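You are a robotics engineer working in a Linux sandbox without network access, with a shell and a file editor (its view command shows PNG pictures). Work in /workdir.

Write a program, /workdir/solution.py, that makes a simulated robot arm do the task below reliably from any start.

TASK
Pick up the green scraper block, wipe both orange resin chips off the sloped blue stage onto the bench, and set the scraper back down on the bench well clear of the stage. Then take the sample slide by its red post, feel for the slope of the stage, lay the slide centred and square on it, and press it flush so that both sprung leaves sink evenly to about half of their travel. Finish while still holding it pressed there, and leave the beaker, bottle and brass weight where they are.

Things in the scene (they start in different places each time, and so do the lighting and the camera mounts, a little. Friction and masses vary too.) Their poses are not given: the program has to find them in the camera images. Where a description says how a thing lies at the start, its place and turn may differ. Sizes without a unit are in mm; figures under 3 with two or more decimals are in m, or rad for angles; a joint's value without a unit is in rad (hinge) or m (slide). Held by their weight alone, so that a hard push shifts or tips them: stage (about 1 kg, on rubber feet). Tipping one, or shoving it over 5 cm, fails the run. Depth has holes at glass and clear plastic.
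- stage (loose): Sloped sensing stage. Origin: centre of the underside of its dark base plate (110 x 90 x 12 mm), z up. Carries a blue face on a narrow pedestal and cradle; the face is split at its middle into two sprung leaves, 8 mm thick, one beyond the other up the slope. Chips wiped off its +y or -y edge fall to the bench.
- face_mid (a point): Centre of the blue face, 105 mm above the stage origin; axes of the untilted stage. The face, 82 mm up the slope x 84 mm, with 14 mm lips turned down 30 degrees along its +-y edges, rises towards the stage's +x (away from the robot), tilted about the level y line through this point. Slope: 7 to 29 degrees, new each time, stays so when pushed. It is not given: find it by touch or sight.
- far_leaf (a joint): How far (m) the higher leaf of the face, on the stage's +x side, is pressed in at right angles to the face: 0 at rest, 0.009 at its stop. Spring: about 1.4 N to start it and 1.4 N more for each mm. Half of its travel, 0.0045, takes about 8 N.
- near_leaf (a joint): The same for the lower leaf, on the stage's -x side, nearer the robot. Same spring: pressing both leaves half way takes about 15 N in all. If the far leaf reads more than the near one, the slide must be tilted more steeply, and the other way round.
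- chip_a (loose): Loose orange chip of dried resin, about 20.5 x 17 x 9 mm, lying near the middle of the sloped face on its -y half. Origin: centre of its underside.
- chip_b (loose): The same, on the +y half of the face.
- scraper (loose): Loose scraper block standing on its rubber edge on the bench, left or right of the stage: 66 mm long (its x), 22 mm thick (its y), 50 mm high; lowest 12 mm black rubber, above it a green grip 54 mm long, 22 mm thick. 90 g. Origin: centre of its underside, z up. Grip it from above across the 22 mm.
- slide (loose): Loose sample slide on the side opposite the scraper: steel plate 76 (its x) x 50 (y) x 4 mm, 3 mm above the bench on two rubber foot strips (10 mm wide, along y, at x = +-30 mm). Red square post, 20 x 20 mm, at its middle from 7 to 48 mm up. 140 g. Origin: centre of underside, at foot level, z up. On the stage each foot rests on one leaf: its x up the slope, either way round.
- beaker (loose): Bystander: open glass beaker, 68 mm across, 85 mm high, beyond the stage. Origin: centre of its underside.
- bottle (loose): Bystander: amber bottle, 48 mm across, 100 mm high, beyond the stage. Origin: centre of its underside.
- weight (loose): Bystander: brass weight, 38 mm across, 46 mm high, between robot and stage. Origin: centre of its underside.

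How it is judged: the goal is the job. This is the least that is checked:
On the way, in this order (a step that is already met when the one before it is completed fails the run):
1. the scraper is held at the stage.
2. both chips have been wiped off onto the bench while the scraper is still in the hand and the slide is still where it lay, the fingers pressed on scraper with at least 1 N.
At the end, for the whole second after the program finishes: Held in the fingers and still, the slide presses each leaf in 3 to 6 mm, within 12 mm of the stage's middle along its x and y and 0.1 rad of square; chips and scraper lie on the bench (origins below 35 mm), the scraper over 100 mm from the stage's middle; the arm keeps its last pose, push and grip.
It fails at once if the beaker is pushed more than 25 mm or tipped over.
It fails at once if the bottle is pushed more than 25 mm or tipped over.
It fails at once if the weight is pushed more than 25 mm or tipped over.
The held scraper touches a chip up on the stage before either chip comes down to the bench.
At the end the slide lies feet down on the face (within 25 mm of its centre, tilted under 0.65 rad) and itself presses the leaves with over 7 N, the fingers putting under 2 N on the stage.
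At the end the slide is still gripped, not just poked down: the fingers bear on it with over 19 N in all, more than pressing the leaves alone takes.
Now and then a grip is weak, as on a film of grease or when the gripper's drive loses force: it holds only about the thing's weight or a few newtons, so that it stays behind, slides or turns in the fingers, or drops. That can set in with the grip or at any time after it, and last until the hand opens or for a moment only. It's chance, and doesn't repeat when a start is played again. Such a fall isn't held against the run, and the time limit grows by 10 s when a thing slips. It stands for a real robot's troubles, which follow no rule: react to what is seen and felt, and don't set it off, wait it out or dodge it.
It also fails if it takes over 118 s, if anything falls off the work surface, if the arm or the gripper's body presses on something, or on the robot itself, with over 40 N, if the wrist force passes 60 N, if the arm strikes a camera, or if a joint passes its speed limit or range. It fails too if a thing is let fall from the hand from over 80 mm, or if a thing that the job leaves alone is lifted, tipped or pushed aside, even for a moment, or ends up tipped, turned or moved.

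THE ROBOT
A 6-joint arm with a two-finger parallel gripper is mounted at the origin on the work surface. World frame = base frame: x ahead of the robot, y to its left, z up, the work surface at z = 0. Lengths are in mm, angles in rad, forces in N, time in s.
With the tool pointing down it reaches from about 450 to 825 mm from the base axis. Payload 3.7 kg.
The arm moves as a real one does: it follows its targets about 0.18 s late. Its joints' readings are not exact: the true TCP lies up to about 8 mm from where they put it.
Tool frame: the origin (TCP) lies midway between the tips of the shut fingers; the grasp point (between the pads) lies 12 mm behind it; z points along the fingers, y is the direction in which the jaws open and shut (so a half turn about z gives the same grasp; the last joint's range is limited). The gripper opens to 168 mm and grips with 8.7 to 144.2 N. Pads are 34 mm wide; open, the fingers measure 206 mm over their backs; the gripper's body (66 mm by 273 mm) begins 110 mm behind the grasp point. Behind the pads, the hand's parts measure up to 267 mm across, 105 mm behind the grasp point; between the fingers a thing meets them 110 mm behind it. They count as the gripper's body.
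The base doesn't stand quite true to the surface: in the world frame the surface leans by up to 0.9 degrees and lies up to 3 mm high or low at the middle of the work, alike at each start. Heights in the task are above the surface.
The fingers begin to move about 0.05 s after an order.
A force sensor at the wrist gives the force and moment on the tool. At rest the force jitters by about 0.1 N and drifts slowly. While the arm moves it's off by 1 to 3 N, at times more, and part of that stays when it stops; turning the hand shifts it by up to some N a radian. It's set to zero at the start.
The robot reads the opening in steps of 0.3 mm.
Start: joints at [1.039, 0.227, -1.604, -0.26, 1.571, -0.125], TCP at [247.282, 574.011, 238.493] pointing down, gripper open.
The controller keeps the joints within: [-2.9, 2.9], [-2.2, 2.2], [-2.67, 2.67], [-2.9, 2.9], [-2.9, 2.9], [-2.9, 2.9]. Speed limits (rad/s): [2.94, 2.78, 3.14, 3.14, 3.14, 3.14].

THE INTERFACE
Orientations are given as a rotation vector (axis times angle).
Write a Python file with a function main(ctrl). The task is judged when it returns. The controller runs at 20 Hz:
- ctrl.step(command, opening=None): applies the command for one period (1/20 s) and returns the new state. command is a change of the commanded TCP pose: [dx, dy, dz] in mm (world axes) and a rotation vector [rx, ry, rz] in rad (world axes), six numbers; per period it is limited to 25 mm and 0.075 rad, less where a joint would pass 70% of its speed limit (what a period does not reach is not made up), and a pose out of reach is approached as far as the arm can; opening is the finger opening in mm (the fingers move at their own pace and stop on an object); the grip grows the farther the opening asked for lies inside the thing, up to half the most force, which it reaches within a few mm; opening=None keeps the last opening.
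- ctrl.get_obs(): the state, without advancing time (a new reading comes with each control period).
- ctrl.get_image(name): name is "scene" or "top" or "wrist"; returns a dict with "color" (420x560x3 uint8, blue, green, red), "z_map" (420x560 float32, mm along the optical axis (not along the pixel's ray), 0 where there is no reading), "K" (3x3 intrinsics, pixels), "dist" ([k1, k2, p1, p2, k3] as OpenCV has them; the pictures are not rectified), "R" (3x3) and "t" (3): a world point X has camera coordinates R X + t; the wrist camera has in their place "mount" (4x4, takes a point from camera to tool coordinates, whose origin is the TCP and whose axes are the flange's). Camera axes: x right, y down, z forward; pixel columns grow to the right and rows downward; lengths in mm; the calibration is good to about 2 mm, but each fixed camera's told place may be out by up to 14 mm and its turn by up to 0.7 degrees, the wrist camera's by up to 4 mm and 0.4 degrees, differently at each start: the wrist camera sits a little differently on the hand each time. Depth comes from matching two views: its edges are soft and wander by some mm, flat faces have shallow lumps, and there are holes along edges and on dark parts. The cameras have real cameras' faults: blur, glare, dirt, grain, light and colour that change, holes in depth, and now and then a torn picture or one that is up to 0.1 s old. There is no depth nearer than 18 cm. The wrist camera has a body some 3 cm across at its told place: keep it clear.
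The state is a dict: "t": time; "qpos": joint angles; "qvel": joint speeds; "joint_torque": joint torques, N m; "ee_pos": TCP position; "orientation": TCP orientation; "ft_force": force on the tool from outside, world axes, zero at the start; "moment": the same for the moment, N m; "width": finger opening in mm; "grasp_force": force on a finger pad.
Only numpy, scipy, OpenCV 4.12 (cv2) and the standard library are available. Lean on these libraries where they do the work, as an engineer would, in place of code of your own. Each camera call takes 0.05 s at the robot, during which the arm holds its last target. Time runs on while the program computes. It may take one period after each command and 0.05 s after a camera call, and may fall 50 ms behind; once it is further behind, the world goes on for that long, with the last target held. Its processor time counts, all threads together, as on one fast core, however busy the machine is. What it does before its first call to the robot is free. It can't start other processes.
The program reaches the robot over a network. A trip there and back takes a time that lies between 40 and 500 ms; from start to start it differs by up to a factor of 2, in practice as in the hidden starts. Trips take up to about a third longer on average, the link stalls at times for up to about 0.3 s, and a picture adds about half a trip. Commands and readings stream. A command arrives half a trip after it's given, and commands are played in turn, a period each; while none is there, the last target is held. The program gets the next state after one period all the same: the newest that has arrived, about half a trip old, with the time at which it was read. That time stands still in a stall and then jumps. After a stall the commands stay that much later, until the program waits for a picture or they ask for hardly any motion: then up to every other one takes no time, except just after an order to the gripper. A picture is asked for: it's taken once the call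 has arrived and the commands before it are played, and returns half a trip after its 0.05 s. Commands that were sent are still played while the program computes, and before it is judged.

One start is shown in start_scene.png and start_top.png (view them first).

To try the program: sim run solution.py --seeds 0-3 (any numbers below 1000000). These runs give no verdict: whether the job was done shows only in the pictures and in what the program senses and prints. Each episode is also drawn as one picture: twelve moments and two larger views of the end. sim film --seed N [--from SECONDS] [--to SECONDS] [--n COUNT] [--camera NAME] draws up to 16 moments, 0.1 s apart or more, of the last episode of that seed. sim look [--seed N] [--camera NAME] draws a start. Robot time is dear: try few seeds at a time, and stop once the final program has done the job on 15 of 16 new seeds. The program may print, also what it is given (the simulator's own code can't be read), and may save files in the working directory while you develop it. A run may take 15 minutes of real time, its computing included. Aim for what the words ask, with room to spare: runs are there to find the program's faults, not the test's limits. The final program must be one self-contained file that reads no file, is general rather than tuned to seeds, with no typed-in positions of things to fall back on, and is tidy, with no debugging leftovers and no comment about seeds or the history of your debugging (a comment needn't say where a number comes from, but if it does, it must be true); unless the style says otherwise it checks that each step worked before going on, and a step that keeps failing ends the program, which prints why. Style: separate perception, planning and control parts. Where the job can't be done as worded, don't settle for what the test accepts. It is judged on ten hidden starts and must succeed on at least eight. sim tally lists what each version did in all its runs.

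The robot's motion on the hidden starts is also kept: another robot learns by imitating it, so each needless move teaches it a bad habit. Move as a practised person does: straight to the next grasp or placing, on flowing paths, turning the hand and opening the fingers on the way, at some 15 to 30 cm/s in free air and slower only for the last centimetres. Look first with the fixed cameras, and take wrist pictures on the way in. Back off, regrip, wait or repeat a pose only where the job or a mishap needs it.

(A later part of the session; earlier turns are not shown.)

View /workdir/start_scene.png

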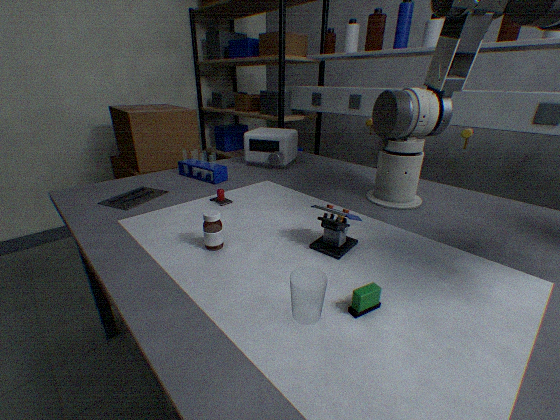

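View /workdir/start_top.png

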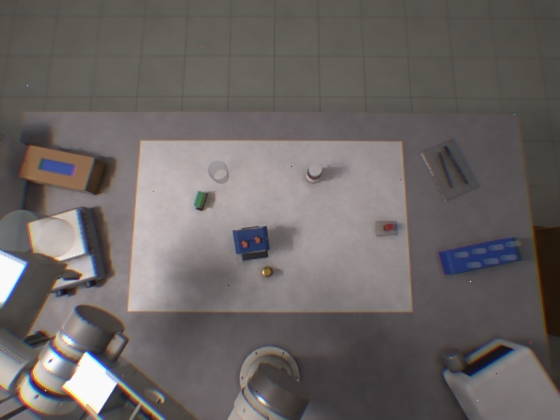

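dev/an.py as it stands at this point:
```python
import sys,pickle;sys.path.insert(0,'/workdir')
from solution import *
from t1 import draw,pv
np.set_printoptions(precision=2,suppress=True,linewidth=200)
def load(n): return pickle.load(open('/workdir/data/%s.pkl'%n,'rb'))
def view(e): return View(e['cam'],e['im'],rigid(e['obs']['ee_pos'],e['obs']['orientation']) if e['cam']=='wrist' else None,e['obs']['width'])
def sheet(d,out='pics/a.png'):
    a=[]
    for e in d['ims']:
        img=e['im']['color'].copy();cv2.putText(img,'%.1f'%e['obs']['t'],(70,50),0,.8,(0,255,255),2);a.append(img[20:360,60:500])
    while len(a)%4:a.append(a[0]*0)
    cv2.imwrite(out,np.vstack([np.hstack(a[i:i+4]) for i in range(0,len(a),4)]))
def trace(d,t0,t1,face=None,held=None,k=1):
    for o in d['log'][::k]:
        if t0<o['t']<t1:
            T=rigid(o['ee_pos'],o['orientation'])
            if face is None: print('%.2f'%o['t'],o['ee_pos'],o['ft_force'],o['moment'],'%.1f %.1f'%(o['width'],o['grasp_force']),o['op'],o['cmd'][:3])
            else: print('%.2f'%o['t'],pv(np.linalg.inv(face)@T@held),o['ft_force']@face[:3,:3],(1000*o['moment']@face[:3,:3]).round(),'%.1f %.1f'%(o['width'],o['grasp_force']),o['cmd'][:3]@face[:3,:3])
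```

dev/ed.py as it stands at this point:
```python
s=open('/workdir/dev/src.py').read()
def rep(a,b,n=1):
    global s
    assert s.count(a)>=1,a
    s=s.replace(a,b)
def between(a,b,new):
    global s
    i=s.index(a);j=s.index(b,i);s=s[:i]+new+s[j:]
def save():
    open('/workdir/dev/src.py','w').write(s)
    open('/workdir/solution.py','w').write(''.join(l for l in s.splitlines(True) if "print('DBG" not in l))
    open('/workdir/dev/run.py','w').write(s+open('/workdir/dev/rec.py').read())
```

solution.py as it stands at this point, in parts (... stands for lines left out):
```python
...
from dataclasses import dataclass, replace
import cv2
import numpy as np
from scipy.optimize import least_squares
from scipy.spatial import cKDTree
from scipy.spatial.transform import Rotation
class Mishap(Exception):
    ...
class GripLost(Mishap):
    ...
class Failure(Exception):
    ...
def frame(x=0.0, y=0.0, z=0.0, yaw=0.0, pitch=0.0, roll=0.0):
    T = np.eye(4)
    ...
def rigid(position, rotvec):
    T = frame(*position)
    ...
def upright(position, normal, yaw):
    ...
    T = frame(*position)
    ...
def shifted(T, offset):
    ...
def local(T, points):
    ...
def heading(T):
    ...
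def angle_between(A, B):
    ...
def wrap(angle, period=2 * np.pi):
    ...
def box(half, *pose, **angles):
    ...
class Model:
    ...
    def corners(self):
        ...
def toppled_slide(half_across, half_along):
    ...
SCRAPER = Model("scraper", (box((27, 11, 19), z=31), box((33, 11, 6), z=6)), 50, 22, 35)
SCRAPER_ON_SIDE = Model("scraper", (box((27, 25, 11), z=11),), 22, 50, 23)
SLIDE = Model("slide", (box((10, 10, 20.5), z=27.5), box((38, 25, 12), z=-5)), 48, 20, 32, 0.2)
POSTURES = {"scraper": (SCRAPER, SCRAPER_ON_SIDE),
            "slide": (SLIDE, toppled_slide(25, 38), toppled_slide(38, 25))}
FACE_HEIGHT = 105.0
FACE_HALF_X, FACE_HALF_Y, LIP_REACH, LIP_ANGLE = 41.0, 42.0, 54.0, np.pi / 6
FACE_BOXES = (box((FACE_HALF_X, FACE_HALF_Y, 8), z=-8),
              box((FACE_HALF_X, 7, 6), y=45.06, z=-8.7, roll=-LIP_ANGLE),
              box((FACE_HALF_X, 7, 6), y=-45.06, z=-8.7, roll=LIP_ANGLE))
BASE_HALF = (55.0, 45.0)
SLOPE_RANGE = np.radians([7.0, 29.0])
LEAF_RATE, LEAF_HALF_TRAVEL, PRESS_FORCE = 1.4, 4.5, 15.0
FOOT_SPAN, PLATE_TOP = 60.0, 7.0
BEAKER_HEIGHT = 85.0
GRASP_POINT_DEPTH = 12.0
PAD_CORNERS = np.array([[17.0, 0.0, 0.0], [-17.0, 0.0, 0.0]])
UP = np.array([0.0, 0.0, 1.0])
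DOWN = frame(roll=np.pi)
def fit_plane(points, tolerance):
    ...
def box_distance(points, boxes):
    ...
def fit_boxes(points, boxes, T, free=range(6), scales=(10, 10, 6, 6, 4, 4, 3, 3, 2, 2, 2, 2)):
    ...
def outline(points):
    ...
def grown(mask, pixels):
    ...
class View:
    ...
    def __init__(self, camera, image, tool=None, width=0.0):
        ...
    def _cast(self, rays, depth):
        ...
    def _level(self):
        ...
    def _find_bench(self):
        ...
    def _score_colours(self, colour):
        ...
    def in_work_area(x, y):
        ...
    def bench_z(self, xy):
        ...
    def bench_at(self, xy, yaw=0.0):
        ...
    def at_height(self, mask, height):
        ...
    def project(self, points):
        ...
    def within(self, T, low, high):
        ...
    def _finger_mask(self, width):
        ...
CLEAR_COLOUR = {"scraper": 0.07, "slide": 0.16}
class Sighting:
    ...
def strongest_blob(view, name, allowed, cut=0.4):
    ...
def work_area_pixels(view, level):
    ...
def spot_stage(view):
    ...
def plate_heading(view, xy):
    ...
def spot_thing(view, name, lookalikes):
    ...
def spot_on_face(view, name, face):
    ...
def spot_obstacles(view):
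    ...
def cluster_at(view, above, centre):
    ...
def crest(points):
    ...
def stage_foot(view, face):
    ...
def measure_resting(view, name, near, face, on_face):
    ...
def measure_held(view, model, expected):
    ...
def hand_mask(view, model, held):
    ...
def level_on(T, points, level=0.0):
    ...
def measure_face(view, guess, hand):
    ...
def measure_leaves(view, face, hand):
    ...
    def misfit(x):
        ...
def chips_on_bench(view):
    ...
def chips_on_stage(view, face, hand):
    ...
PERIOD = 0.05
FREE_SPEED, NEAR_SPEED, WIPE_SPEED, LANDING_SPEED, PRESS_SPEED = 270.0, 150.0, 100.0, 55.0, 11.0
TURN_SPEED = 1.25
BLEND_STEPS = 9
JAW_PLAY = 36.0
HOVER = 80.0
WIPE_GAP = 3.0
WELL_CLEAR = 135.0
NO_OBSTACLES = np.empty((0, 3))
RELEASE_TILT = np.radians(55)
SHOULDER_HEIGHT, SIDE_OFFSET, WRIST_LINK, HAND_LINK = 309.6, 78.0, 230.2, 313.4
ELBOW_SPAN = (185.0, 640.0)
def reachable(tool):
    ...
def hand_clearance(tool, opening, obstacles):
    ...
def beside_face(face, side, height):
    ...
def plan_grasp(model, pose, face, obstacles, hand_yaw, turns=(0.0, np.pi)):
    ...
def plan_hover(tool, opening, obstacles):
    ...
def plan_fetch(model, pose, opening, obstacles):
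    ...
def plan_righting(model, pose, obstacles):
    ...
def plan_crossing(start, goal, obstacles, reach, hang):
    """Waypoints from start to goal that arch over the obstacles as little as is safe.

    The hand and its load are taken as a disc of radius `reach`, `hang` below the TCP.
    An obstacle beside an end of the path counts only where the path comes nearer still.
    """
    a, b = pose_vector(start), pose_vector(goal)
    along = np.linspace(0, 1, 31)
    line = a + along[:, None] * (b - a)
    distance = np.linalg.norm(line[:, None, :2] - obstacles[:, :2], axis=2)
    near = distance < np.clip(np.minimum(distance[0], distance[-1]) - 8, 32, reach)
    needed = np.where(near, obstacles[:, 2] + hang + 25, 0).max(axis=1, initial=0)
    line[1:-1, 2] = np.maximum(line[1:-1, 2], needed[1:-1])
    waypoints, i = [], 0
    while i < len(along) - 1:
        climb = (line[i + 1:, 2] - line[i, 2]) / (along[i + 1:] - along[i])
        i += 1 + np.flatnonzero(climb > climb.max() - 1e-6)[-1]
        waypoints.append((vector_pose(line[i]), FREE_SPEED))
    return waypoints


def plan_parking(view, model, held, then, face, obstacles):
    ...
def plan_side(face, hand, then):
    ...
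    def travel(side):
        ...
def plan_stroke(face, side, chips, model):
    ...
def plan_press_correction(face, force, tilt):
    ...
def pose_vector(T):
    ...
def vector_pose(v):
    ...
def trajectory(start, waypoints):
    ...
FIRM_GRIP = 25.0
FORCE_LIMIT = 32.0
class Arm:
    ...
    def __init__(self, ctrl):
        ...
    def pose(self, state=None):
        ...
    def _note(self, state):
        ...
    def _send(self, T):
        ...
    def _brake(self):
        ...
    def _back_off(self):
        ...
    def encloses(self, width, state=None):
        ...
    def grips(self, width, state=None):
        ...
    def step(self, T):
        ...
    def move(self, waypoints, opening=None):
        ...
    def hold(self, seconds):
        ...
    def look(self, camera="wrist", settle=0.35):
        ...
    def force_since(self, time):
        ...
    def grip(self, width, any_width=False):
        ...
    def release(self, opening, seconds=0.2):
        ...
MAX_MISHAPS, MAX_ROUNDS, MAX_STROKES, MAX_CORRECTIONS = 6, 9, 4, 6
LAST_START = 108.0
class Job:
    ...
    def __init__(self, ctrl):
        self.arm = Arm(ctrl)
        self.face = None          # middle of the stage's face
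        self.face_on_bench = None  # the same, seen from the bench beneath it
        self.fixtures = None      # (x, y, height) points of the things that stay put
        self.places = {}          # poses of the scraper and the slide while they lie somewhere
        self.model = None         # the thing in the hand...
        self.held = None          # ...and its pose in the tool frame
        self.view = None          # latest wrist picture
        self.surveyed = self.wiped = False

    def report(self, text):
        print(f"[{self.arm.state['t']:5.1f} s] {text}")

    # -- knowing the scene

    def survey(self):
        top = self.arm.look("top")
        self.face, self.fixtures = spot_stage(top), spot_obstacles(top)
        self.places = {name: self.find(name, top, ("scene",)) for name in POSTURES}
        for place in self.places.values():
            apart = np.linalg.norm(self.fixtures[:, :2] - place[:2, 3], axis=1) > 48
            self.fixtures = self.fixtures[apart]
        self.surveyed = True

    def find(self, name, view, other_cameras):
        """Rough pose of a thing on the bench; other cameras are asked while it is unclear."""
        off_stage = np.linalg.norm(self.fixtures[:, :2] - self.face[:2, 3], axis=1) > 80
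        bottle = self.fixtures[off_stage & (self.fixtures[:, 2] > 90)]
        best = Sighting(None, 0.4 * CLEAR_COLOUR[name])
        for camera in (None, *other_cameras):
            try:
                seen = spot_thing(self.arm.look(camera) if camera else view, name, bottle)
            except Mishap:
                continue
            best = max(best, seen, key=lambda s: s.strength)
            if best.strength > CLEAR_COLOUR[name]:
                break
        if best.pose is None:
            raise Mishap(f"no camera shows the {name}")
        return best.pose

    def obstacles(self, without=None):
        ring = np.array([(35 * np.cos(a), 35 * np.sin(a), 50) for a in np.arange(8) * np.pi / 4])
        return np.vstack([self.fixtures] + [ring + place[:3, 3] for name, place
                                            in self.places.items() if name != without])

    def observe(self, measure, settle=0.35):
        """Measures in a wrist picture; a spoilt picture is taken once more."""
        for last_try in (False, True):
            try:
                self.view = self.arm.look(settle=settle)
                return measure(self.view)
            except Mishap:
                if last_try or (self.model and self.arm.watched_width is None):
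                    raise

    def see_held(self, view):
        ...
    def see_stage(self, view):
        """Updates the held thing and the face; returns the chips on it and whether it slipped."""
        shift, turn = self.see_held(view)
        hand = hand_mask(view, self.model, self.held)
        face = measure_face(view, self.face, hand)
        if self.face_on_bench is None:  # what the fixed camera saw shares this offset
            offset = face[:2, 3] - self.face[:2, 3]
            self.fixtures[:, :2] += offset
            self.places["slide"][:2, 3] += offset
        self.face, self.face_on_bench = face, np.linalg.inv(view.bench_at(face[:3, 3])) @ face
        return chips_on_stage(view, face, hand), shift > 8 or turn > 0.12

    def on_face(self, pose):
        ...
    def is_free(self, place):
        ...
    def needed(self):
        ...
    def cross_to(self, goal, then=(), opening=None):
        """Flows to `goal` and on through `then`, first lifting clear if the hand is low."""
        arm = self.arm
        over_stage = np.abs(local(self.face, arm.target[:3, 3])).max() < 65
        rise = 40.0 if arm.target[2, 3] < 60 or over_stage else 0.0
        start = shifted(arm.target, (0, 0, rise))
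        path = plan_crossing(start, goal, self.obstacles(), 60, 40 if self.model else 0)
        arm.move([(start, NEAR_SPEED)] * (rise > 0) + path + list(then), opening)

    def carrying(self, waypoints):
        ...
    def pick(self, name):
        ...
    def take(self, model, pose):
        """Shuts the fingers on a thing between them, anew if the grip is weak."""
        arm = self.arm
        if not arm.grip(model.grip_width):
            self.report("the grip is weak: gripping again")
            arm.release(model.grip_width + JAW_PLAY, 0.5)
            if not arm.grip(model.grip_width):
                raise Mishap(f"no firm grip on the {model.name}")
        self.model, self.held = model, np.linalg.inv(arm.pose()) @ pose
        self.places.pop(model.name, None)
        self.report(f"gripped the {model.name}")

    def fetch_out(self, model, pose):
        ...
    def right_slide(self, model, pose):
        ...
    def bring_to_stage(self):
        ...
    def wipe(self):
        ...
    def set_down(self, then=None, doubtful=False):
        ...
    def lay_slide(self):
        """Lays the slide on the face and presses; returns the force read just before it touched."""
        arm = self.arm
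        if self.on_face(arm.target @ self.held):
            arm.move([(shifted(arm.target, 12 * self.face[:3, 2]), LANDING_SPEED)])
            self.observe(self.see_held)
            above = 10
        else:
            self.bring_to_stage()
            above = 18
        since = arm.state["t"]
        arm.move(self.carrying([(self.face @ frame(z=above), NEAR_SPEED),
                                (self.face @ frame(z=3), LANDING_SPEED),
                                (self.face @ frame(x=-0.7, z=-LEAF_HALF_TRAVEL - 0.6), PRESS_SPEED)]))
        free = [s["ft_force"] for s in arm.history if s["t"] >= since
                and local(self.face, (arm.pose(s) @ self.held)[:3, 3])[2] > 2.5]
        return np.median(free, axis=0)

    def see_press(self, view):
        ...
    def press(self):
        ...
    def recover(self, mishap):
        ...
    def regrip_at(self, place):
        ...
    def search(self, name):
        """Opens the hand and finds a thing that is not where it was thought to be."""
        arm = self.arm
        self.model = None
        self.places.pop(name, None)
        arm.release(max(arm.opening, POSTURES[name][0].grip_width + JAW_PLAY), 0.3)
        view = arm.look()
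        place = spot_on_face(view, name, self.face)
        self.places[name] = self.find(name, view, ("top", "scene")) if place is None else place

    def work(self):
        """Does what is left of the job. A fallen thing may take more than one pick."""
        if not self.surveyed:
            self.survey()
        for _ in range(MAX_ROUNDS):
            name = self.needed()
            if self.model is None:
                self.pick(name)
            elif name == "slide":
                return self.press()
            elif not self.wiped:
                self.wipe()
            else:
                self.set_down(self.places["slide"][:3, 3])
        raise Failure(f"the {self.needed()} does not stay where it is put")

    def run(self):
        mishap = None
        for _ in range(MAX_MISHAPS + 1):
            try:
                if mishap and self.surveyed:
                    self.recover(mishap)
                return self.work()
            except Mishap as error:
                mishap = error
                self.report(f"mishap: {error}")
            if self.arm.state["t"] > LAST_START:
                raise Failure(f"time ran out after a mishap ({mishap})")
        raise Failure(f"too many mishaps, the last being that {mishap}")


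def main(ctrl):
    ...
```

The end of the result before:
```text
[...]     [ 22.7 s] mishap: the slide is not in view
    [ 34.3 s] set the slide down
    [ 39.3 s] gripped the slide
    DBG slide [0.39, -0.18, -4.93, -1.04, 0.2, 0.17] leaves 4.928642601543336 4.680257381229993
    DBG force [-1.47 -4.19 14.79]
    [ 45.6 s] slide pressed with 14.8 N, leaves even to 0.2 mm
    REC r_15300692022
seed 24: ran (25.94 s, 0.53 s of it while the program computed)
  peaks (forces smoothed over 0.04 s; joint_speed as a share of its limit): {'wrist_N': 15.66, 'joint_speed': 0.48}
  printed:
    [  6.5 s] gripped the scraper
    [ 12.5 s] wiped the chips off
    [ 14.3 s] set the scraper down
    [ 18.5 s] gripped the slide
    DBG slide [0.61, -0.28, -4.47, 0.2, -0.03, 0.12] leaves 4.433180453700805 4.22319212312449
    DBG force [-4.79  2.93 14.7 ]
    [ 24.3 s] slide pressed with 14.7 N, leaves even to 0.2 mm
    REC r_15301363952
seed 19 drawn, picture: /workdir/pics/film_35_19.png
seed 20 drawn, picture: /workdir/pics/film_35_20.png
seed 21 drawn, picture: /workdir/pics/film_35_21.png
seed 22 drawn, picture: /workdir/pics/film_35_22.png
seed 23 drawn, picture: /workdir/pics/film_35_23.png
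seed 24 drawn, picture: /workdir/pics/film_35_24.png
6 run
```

```bash
cd /workdir/dev; python3 -c "
from an import *
d=load('r_15300692022');sheet(d,'../pics/a.png')
for e in d['ims']: print(e['cam'],e['obs']['t'],e['obs']['ee_pos'],{k:pv(v)[:4] for k,v in e['places'].items()})
top=view(d['ims'][0]);print(spot_thing(top,'slide',np.zeros((1,3))))
x=dict(ims=[])
for n in ['r_15244111181','r_15279426579','r_15279159370','r_15279286911','r_15279368701','r_15301363952']:
    d=load(n);x['ims']+=[[e for e in d['ims'] if e['model']=='scraper'][-1],d['ims'][-1]];print(pv(d['face']))
sheet(x,'../pics/b.png')
"
```

View /workdir/pics/a.png

View /workdir/pics/b.png

```text
top 0.4417 [247.2  573.88 238.36] {}
wrist 3.4833 [557.08 291.06  98.91] {'scraper': array([538.7 , 271.4 ,   0.  ,  46.48]), 'slide': array([414.5, 131.7,   0. ,  45. ])}
wrist 6.95 [531.91 275.97  49.95] {'slide': array([414.5, 131.7,   0. ,  45. ])}
wrist 8.0083 [531.4  275.98  49.33] {'slide': array([414.5, 131.7,   0. ,  45. ])}
wrist 9.6417 [556.61 296.9   98.72] {'slide': array([414.5, 131.7,   0. ,  45. ]), 'scraper': array([538.1 , 277.7 ,   0.  ,  46.57])}
wrist 14.3167 [463.04 229.07 145.43] {'slide': array([414.5, 131.7,   0. ,  45. ])}
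wrist 17.6667 [408.66  33.8  145.  ] {'slide': array([414.5, 131.7,   0. ,  45. ])}
wrist 22.1167 [429.25 145.01 147.42] {'slide': array([414.5, 131.7,   0. ,  45. ]), 'scraper': array([470. , -60. ,  -1.8,   3.7])}
wrist 22.6667 [428.81 145.92 147.13] {'slide': array([414.5, 131.7,   0. ,  45. ]), 'scraper': array([470. , -60. ,  -1.8,   3.7])}
wrist 23.5583 [428.8  145.94 147.12] {'scraper': array([470. , -60. ,  -1.8,   3.7])}
wrist 26.7583 [ 533.81 -242.35   94.21] {'scraper': array([470. , -60. ,  -1.8,   3.7]), 'slide': array([ 546.1, -271.6,    0. ,  -65. ])}
wrist 37.2167 [ 518.57 -191.18   94.29] {'scraper': array([470. , -60. ,  -1.8,   3.7]), 'slide': array([ 500.  , -200.  ,   -3.  ,   25.06])}
wrist 42.1917 [401.84  37.26 142.45] {'scraper': array([470. , -60. ,  -1.8,   3.7])}
wrist 45.425 [455.27 128.36 117.12] {'scraper': array([470. , -60. ,  -1.8,   3.7])}
Sighting(pose=array([[  0.71,  -0.71,   0.  , 421.98],
       [  0.71,   0.71,   0.  , 125.94],
       [  0.  ,   0.  ,   1.  ,   0.  ],
       [  0.  ,   0.  ,   0.  ,   1.  ]]), strength=0.17266342043876648)
[576.5   70.    99.5  -17.2  -27.78   0.14]
[533.   -66.9   97.8  -17.87 -13.51  -0.07]
[503.4   27.2   99.7    0.7  -15.48   0.04]
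[581.1  -13.3   98.1  -16.13 -20.36  -0.17]
[643.1   -1.1   93.9    6.79 -16.76  -0.03]
[528.2  -76.    96.     0.58 -18.91  -0.18]
```

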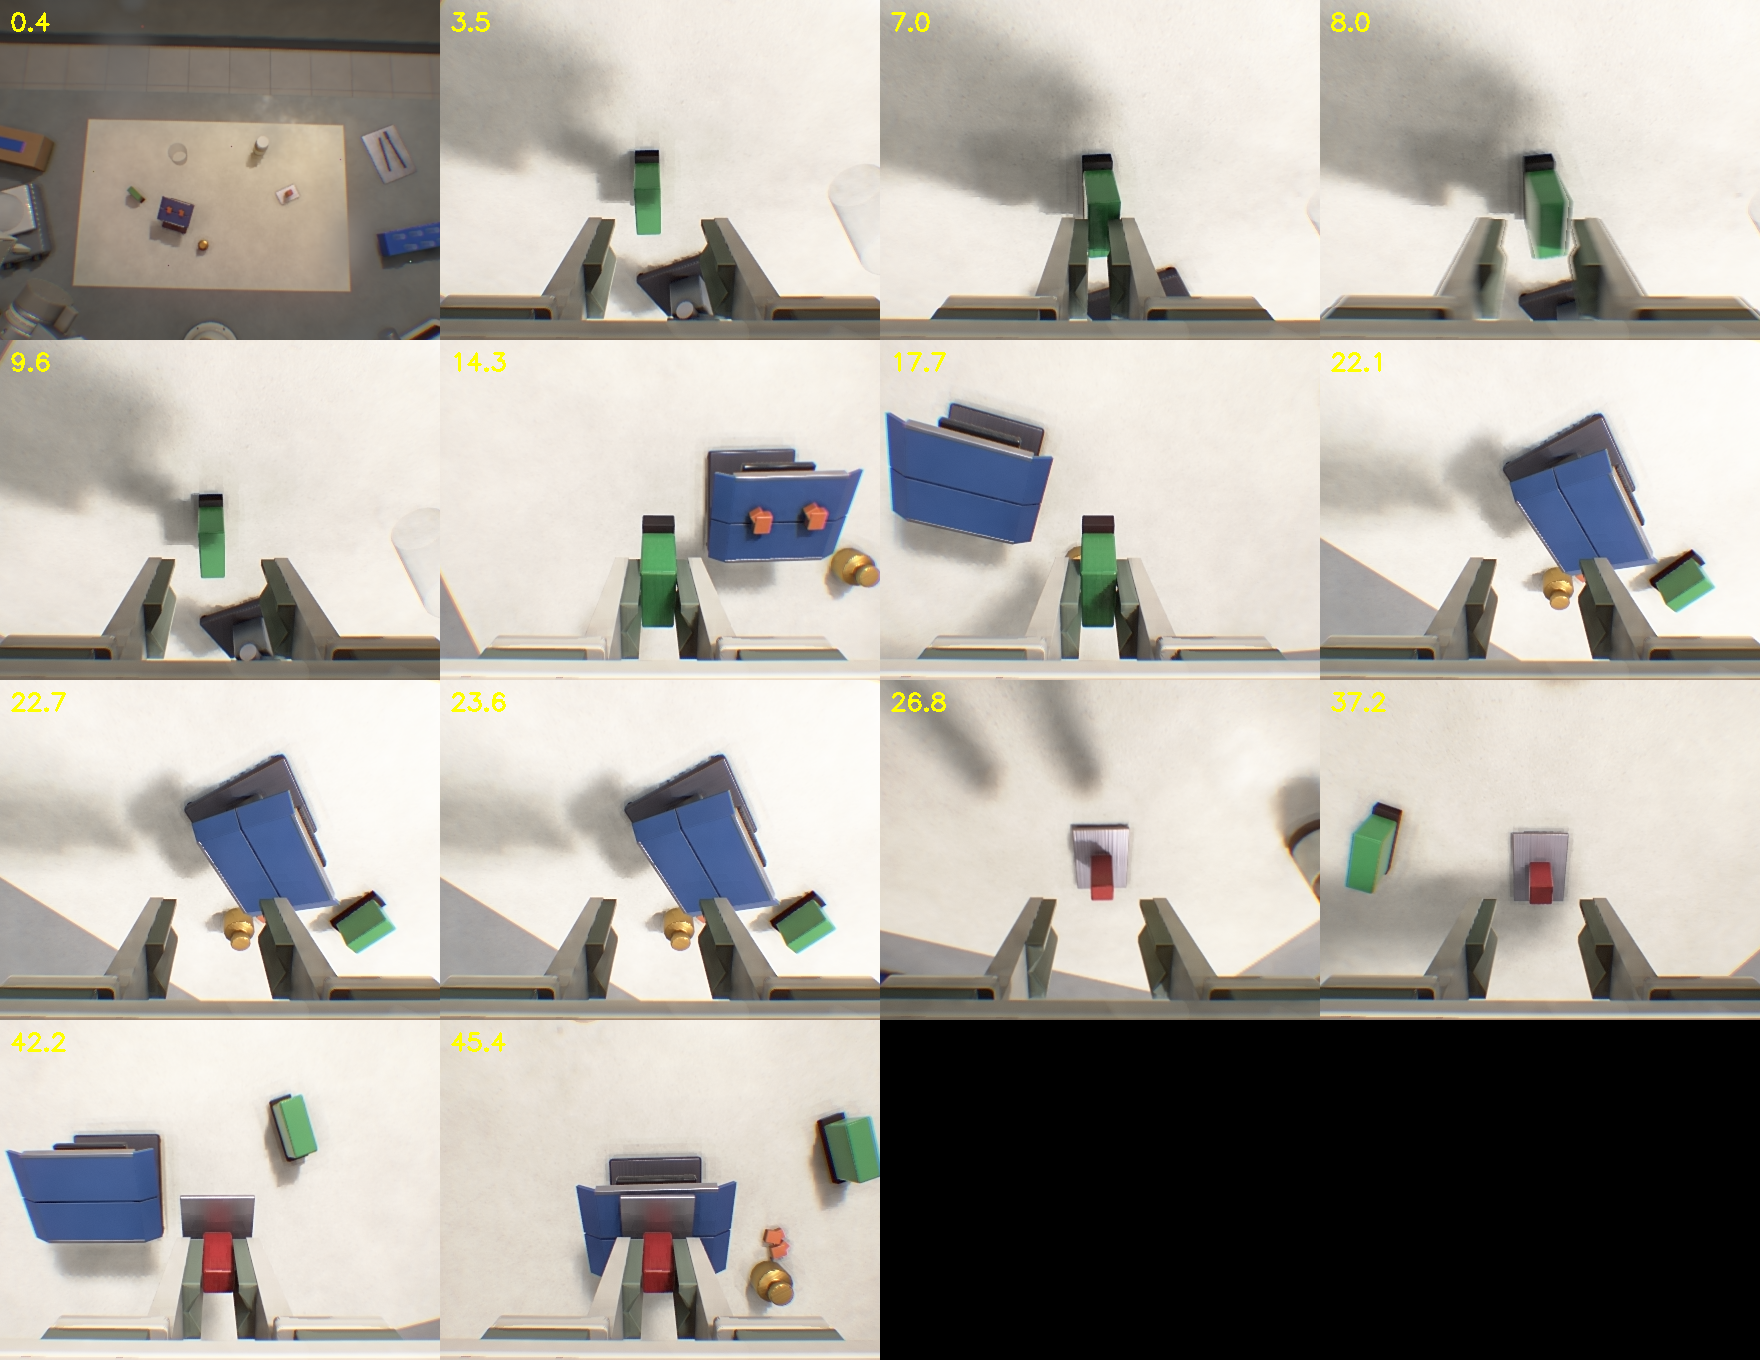

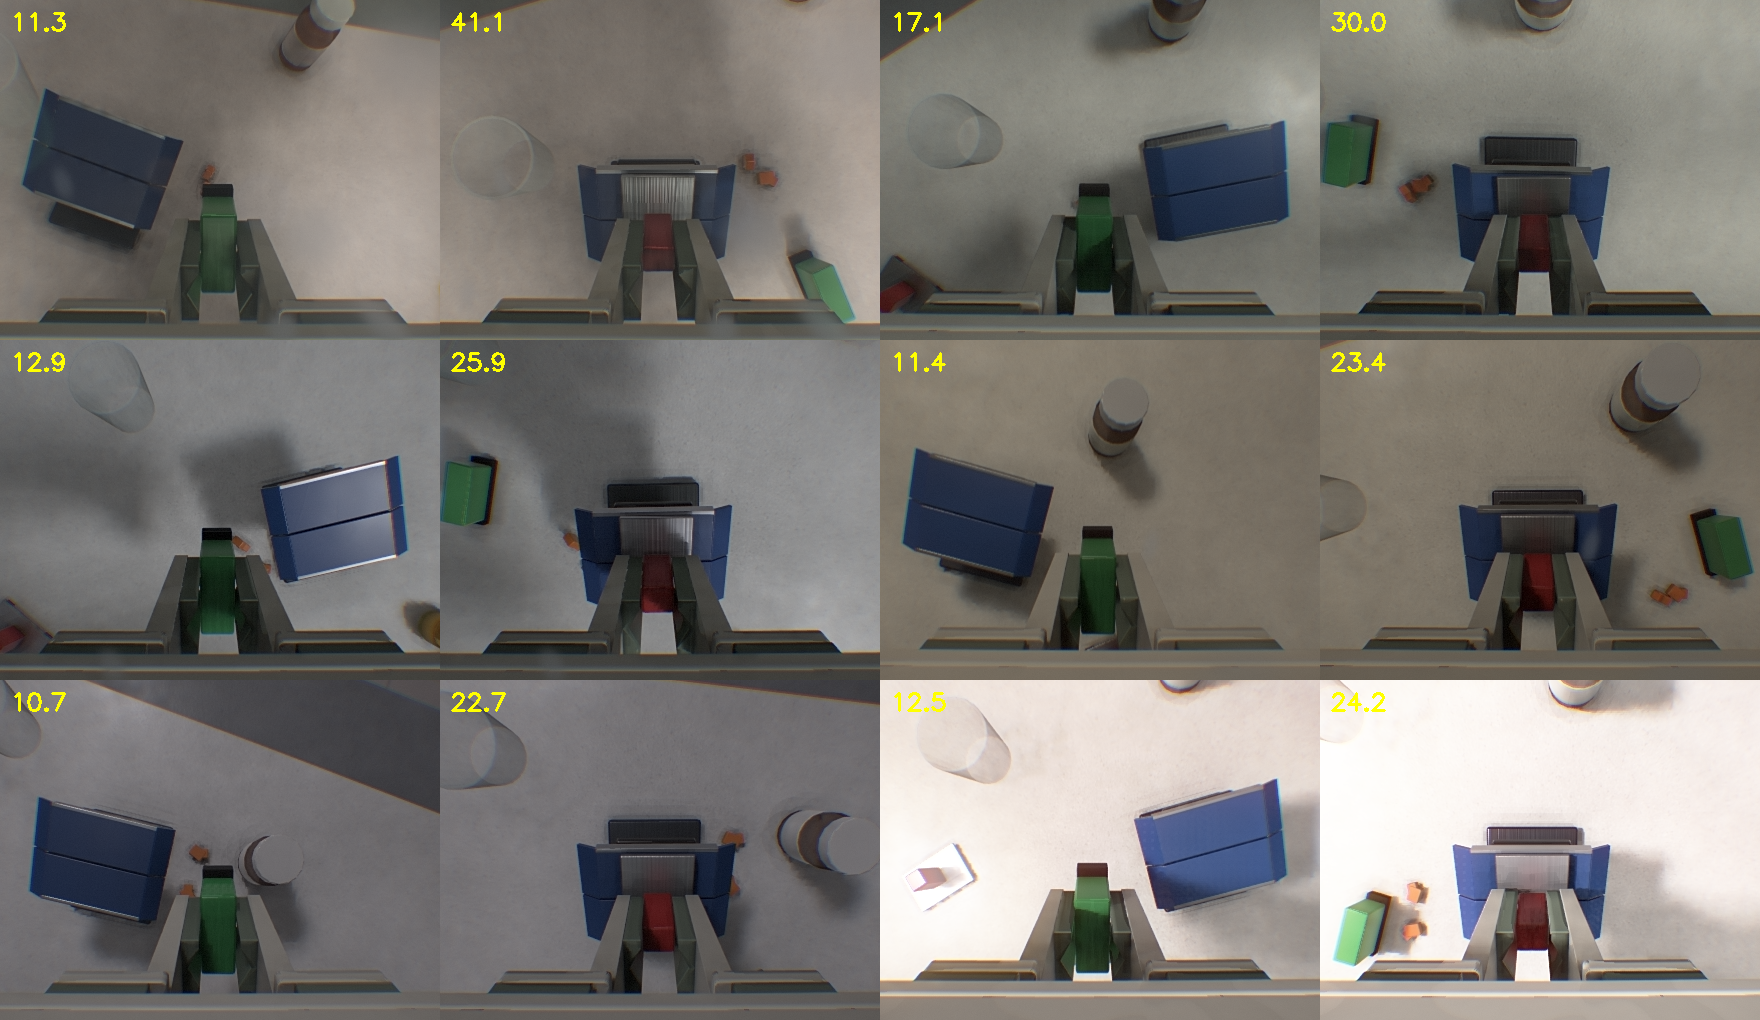

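```bash
cd /workdir/dev; python3 - <<'E'
from ed import *
between("    def survey(self):","    def observe",'''    def survey(self):
        top = self.arm.look("top")
        self.face, self.fixtures = spot_stage(top), spot_obstacles(top)
        self.places = {name: self.find(name, top, ("scene",)) for name in POSTURES}
        self.homes = {name: place[:2, 3].copy() for name, place in self.places.items()}

    def find(self, name, view, other_cameras):
        """Rough pose of a thing on the bench; other cameras are asked while it is unclear."""
        lookalikes = self.fixtures[self.fixtures[:, 2] > 75]
        if name in self.handled:  # only then can it lie right by the stage
            lookalikes = lookalikes[np.linalg.norm(lookalikes[:, :2] - self.face[:2, 3], axis=1) > 80]
        best = Sighting(None, 0.4 * CLEAR_COLOUR[name])
        for camera in (None, *other_cameras):
            try:
                seen = spot_thing(self.arm.look(camera) if camera else view, name, lookalikes)
            except Mishap:
                continue
            best = max(best, seen, key=lambda s: s.strength)
            if best.strength > CLEAR_COLOUR[name]:
                break
        if best.pose is None:
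            raise Mishap(f"no camera shows the {name}")
        return best.pose

    def obstacles(self, without=None):
        """(x, y, height) points of all that stands on the bench now."""
        fixed = cKDTree(list(self.homes.values())).query(self.fixtures[:, :2])[0] > 48
        ring = np.array([(35 * np.cos(a), 35 * np.sin(a), 50) for a in np.arange(8) * np.pi / 4])
        return np.vstack([self.fixtures[fixed]] + [ring + place[:3, 3] for name, place
                                                   in self.places.items() if name != without])

''')
between("        self.face = None ","    def report",'''        self.face = None           # pose of the middle of the stage's face
        self.face_on_bench = None  # the same, relative to the bench beneath it
        self.fixtures = None       # (x, y, height) points of all that stood there at the start
        self.homes = {}            # where the scraper and the slide lay at the start
        self.places = {}           # their poses now, unless held or lost
        self.handled = set()       # which of them the fingers have shut on
        self.model = None          # the thing in the hand...
        self.held = None           # ...and its pose in the tool frame
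        self.view = None           # the latest wrist picture
        self.wiped = False

''')
rep("if not self.surveyed:","if not self.homes:");rep("mishap and self.surveyed","mishap and self.homes")
rep('''            self.places["slide"][:2, 3] += offset
''','''            self.places["slide"][:2, 3] += offset
            self.homes = {name: home + offset for name, home in self.homes.items()}
''')
rep('''        arm = self.arm
        if not arm.grip(model.grip_width):
            self.report(''','''        arm = self.arm
        self.handled.add(model.name)
        if not arm.grip(model.grip_width):
            self.report(''')
rep('''if place is None else place
''','''if place is None else place
        if name not in self.handled:
            self.homes[name] = self.places[name][:2, 3].copy()
''')
rep("[0] > 32\n","[0] > 40\n")
rep('''    near = distance < np.clip(np.minimum(distance[0], distance[-1]) - 8, 32, reach)
    needed = np.where(near, obstacles[:, 2] + hang + 25, 0).max(axis=1, initial=0)
''','''    over = obstacles[:, 2] + hang + 25
    beside = np.minimum(over, np.where(distance[0] < distance[-1], a[2], b[2]))
    nearer = distance < np.maximum(np.minimum(distance[0], distance[-1]) - 8, 36)
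    needed = (np.where(nearer, over, beside) * (distance < reach)).max(axis=1, initial=0)
''')
rep("    An obstacle beside an end of the path counts only where the path comes nearer still.","    An obstacle beside an end of the path is passed at that end's height, unless the path\n    comes nearer still.")
rep("x=-0.7, z=","x=-1.1, z=")
save()
E
cat > t6.py <<'E'
from an import *
import glob
seen=set()
for f in sorted(glob.glob('/workdir/data/*.pkl')):
    d=pickle.load(open(f,'rb'))
    ims={c:d[c] for c in('top','scene')} if 'top' in d else {e['cam']:e['im'] for e in d['ims'][:2] if e['cam']!='wrist'}
    top=View('top',ims['top']);F=spot_stage(top);ob=spot_obstacles(top);lk=ob[ob[:,2]>75];s=''
    for c in ims:
      v=View(c,ims[c])
      for n in POSTURES:
        a=spot_thing(v,n,lk)
        ring=np.array([a.pose[:3,3]+(x,y,0) for x in(-20,0,20) for y in(-20,0,20)])
        try:b=spot_thing(v,n,np.vstack([lk,ring])).strength
        except Mishap:b=0
        s+=' | %s %s %.2f/%.2f'%(c[0]+n[:2],a.pose[:2,3].round(),a.strength,b)
        if c=='top':s+=' d%3.0f'%np.linalg.norm(lk[:,:2]-a.pose[:2,3],axis=1).min()
    print(f[-9:-4],(pv(F)[[0,1,3,4]]-(pv(d['face'])[[0,1,3,4]] if 'face' in d else 0)).round(),s)
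E
python3 t6.py
```

```text
14704 [623.  89.  18. -13.]  | tsc [465. 172.] 0.10/0.00 d113 | tsl [ 563. -283.] 0.27/0.01 d209 | ssc [490. 158.] 0.16/0.01 | ssl [ 594. -280.] 0.35/0.08
15504 [564.  64. -21. -19.]  | tsc [602. 310.] 0.10/0.01 d177 | tsl [ 513. -330.] 0.29/0.02 d293 | ssc [593. 324.] 0.14/0.00 | ssl [ 510. -303.] 0.38/0.13
15653 [493.  28.   3. -11.]  | tsc [ 543. -372.] 0.12/0.00 d251 | tsl [569. 304.] 0.10/0.02 d 58 | ssc [ 560. -345.] 0.19/0.01 | ssl [582. 328.] 0.26/0.07
15855 [662. -92. -20. -23.]  | tsc [ 412. -241.] 0.12/0.00 d226 | tsl [490. 283.] 0.05/0.01 d200 | ssc [ 412. -231.] 0.18/0.03 | ssl [487. 283.] 0.33/0.08
19911 [539. -78. -17. -18.]  | tsc [ 470. -360.] 0.09/0.01 d235 | tsl [534. 252.] 0.30/0.00 d195 | ssc [ 491. -348.] 0.16/0.04 | ssl [552. 260.] 0.25/0.09
20757 [643. -36.  -9.  -8.]  | tsc [444. 327.] 0.09/0.00 d234 | tsl [ 531. -292.] 0.27/0.02 d196 | ssc [457. 329.] 0.27/0.01 | ssl [ 559. -273.] 0.45/0.15
37919 [523. -11.  14. -25.]  | tsc [ 580. -412.] 0.15/0.00 d240 | tsl [485. 320.] 0.34/0.01 d277 | ssc [ 598. -393.] 0.20/0.02 | ssl [507. 333.] 0.47/0.08
38113 [620.  54.  11. -25.]  | tsc [ 355. -382.] 0.14/0.00 d 50 | tsl [360. -57.] 0.02/0.01 d159 | ssc [ 360. -372.] 0.24/0.05 | ssl [771. -25.] 0.12/0.11
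38541 [554. 123. -10. -14.]  | tsc [411. 267.] 0.15/0.00 d150 | tsl [ 525. -408.] 0.31/0.01 d264 | ssc [419. 285.] 0.22/0.02 | ssl [ 532. -374.] 0.51/0.12
39589 [479.  48.  -1. -28.]  | tsc [607. 215.] 0.15/0.00 d153 | tsl [ 599. -236.] 0.28/0.02 d119 | ssc [628. 226.] 0.15/0.00 | ssl [ 626. -211.] 0.23/0.07
73759 [ 5. -3.  1. -2.]  | tsc [411. 267.] 0.15/0.00 d150 | tsl [ 525. -408.] 0.31/0.01 d264
73761 [13. -8.  2.  0.]  | tsc [ 580. -412.] 0.15/0.00 d240 | tsl [485. 320.] 0.34/0.01 d277
73920 [ 8. -5.  1. -2.]  | tsc [569. 340.] 0.13/0.00 d164 | tsl [ 432. -366.] 0.23/0.01 d323
27223 [-5.  2.  1. -0.]  | tsc [430. 394.] 0.10/0.00 d 98 | tsl [410. 362.] 0.00/0.00 d 61 | ssc [456. 393.] 0.22/0.00 | ssl [481. 369.] 0.17/0.07
89622 [4. 7. 1. 1.]  | tsc [ 406. -284.] 0.11/0.00 d214 | tsl [586. 348.] 0.24/0.02 d191
26131 [18.  9.  1. -0.]  | tsc [450. 196.] 0.09/0.01 d217 | tsl [ 572. -326.] 0.27/0.00 d220
46866 [ 8. 13.  3.  1.]  | tsc [560. 333.] 0.14/0.00 d183 | tsl [ 370. -346.] 0.25/0.01 d217
85946 [18.  9.  1. -1.]  | tsc [450. 196.] 0.09/0.01 d217 | tsl [ 572. -326.] 0.27/0.00 d220
44684 [ 1. -2.  5.  1.]  | tsc [607. 215.] 0.15/0.00 d153 | tsl [ 599. -236.] 0.28/0.02 d119
20492 [11.  4.  1.  0.]  | tsc [456. 175.] 0.13/0.00 d193 | tsl [ 516. -297.] 0.13/0.02 d271 | ssc [463. 176.] 0.23/0.01 | ssl [ 520. -287.] 0.39/0.05
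11982 [ 4. -8. -1. -1.]  | tsc [499. 184.] 0.14/0.00 d123 | tsl [ 606. -354.] 0.19/0.01 d164
74932 [ 1. -2.  4.  1.]  | tsc [607. 215.] 0.15/0.00 d153 | tsl [ 599. -236.] 0.28/0.02 d119
69376 [-8. 11.  3. -2.]  | tsc [ 434. -279.] 0.16/0.00 d254 | tsl [527. 191.] 0.28/0.01 d119
09749 [ 5. -9. -1. -1.]  | tsc [499. 184.] 0.14/0.00 d123 | tsl [ 606. -354.] 0.19/0.01 d164
43412 [16.  8.  0.  0.]  | tsc [372. 368.] 0.14/0.00 d311 | tsl [ 453. -362.] 0.21/0.01 d 48
11181 [16.  8. -0.  0.]  | tsc [372. 368.] 0.14/0.00 d311 | tsl [ 453. -362.] 0.21/0.01 d 48
59370 [ 3. -9. -1. -0.]  | tsc [ 522. -372.] 0.14/0.00 d173 | tsl [448. 376.] 0.27/0.01 d267
86911 [19. 10.  0. -1.]  | tsc [554. 223.] 0.10/0.00 d110 | tsl [ 443. -137.] 0.27/0.02 d142
68701 [ 6. -4. -0.  1.]  | tsc [528. 314.] 0.13/0.00 d134 | tsl [ 544. -245.] 0.31/0.00 d158
26579 [18. 12.  1.  0.]  | tsc [ 581. -295.] 0.09/0.00 d182 | tsl [587. 298.] 0.29/0.02 d170
92022 [ 6. -7. -2. -3.]  | tsc [539. 271.] 0.09/0.00 d114 | tsl [ 546. -282.] 0.12/0.05 d179
63952 [-6. 11. -0. -1.]  | tsc [ 388. -160.] 0.16/0.00 d110 | tsl [563. 224.] 0.22/0.01 d124
```

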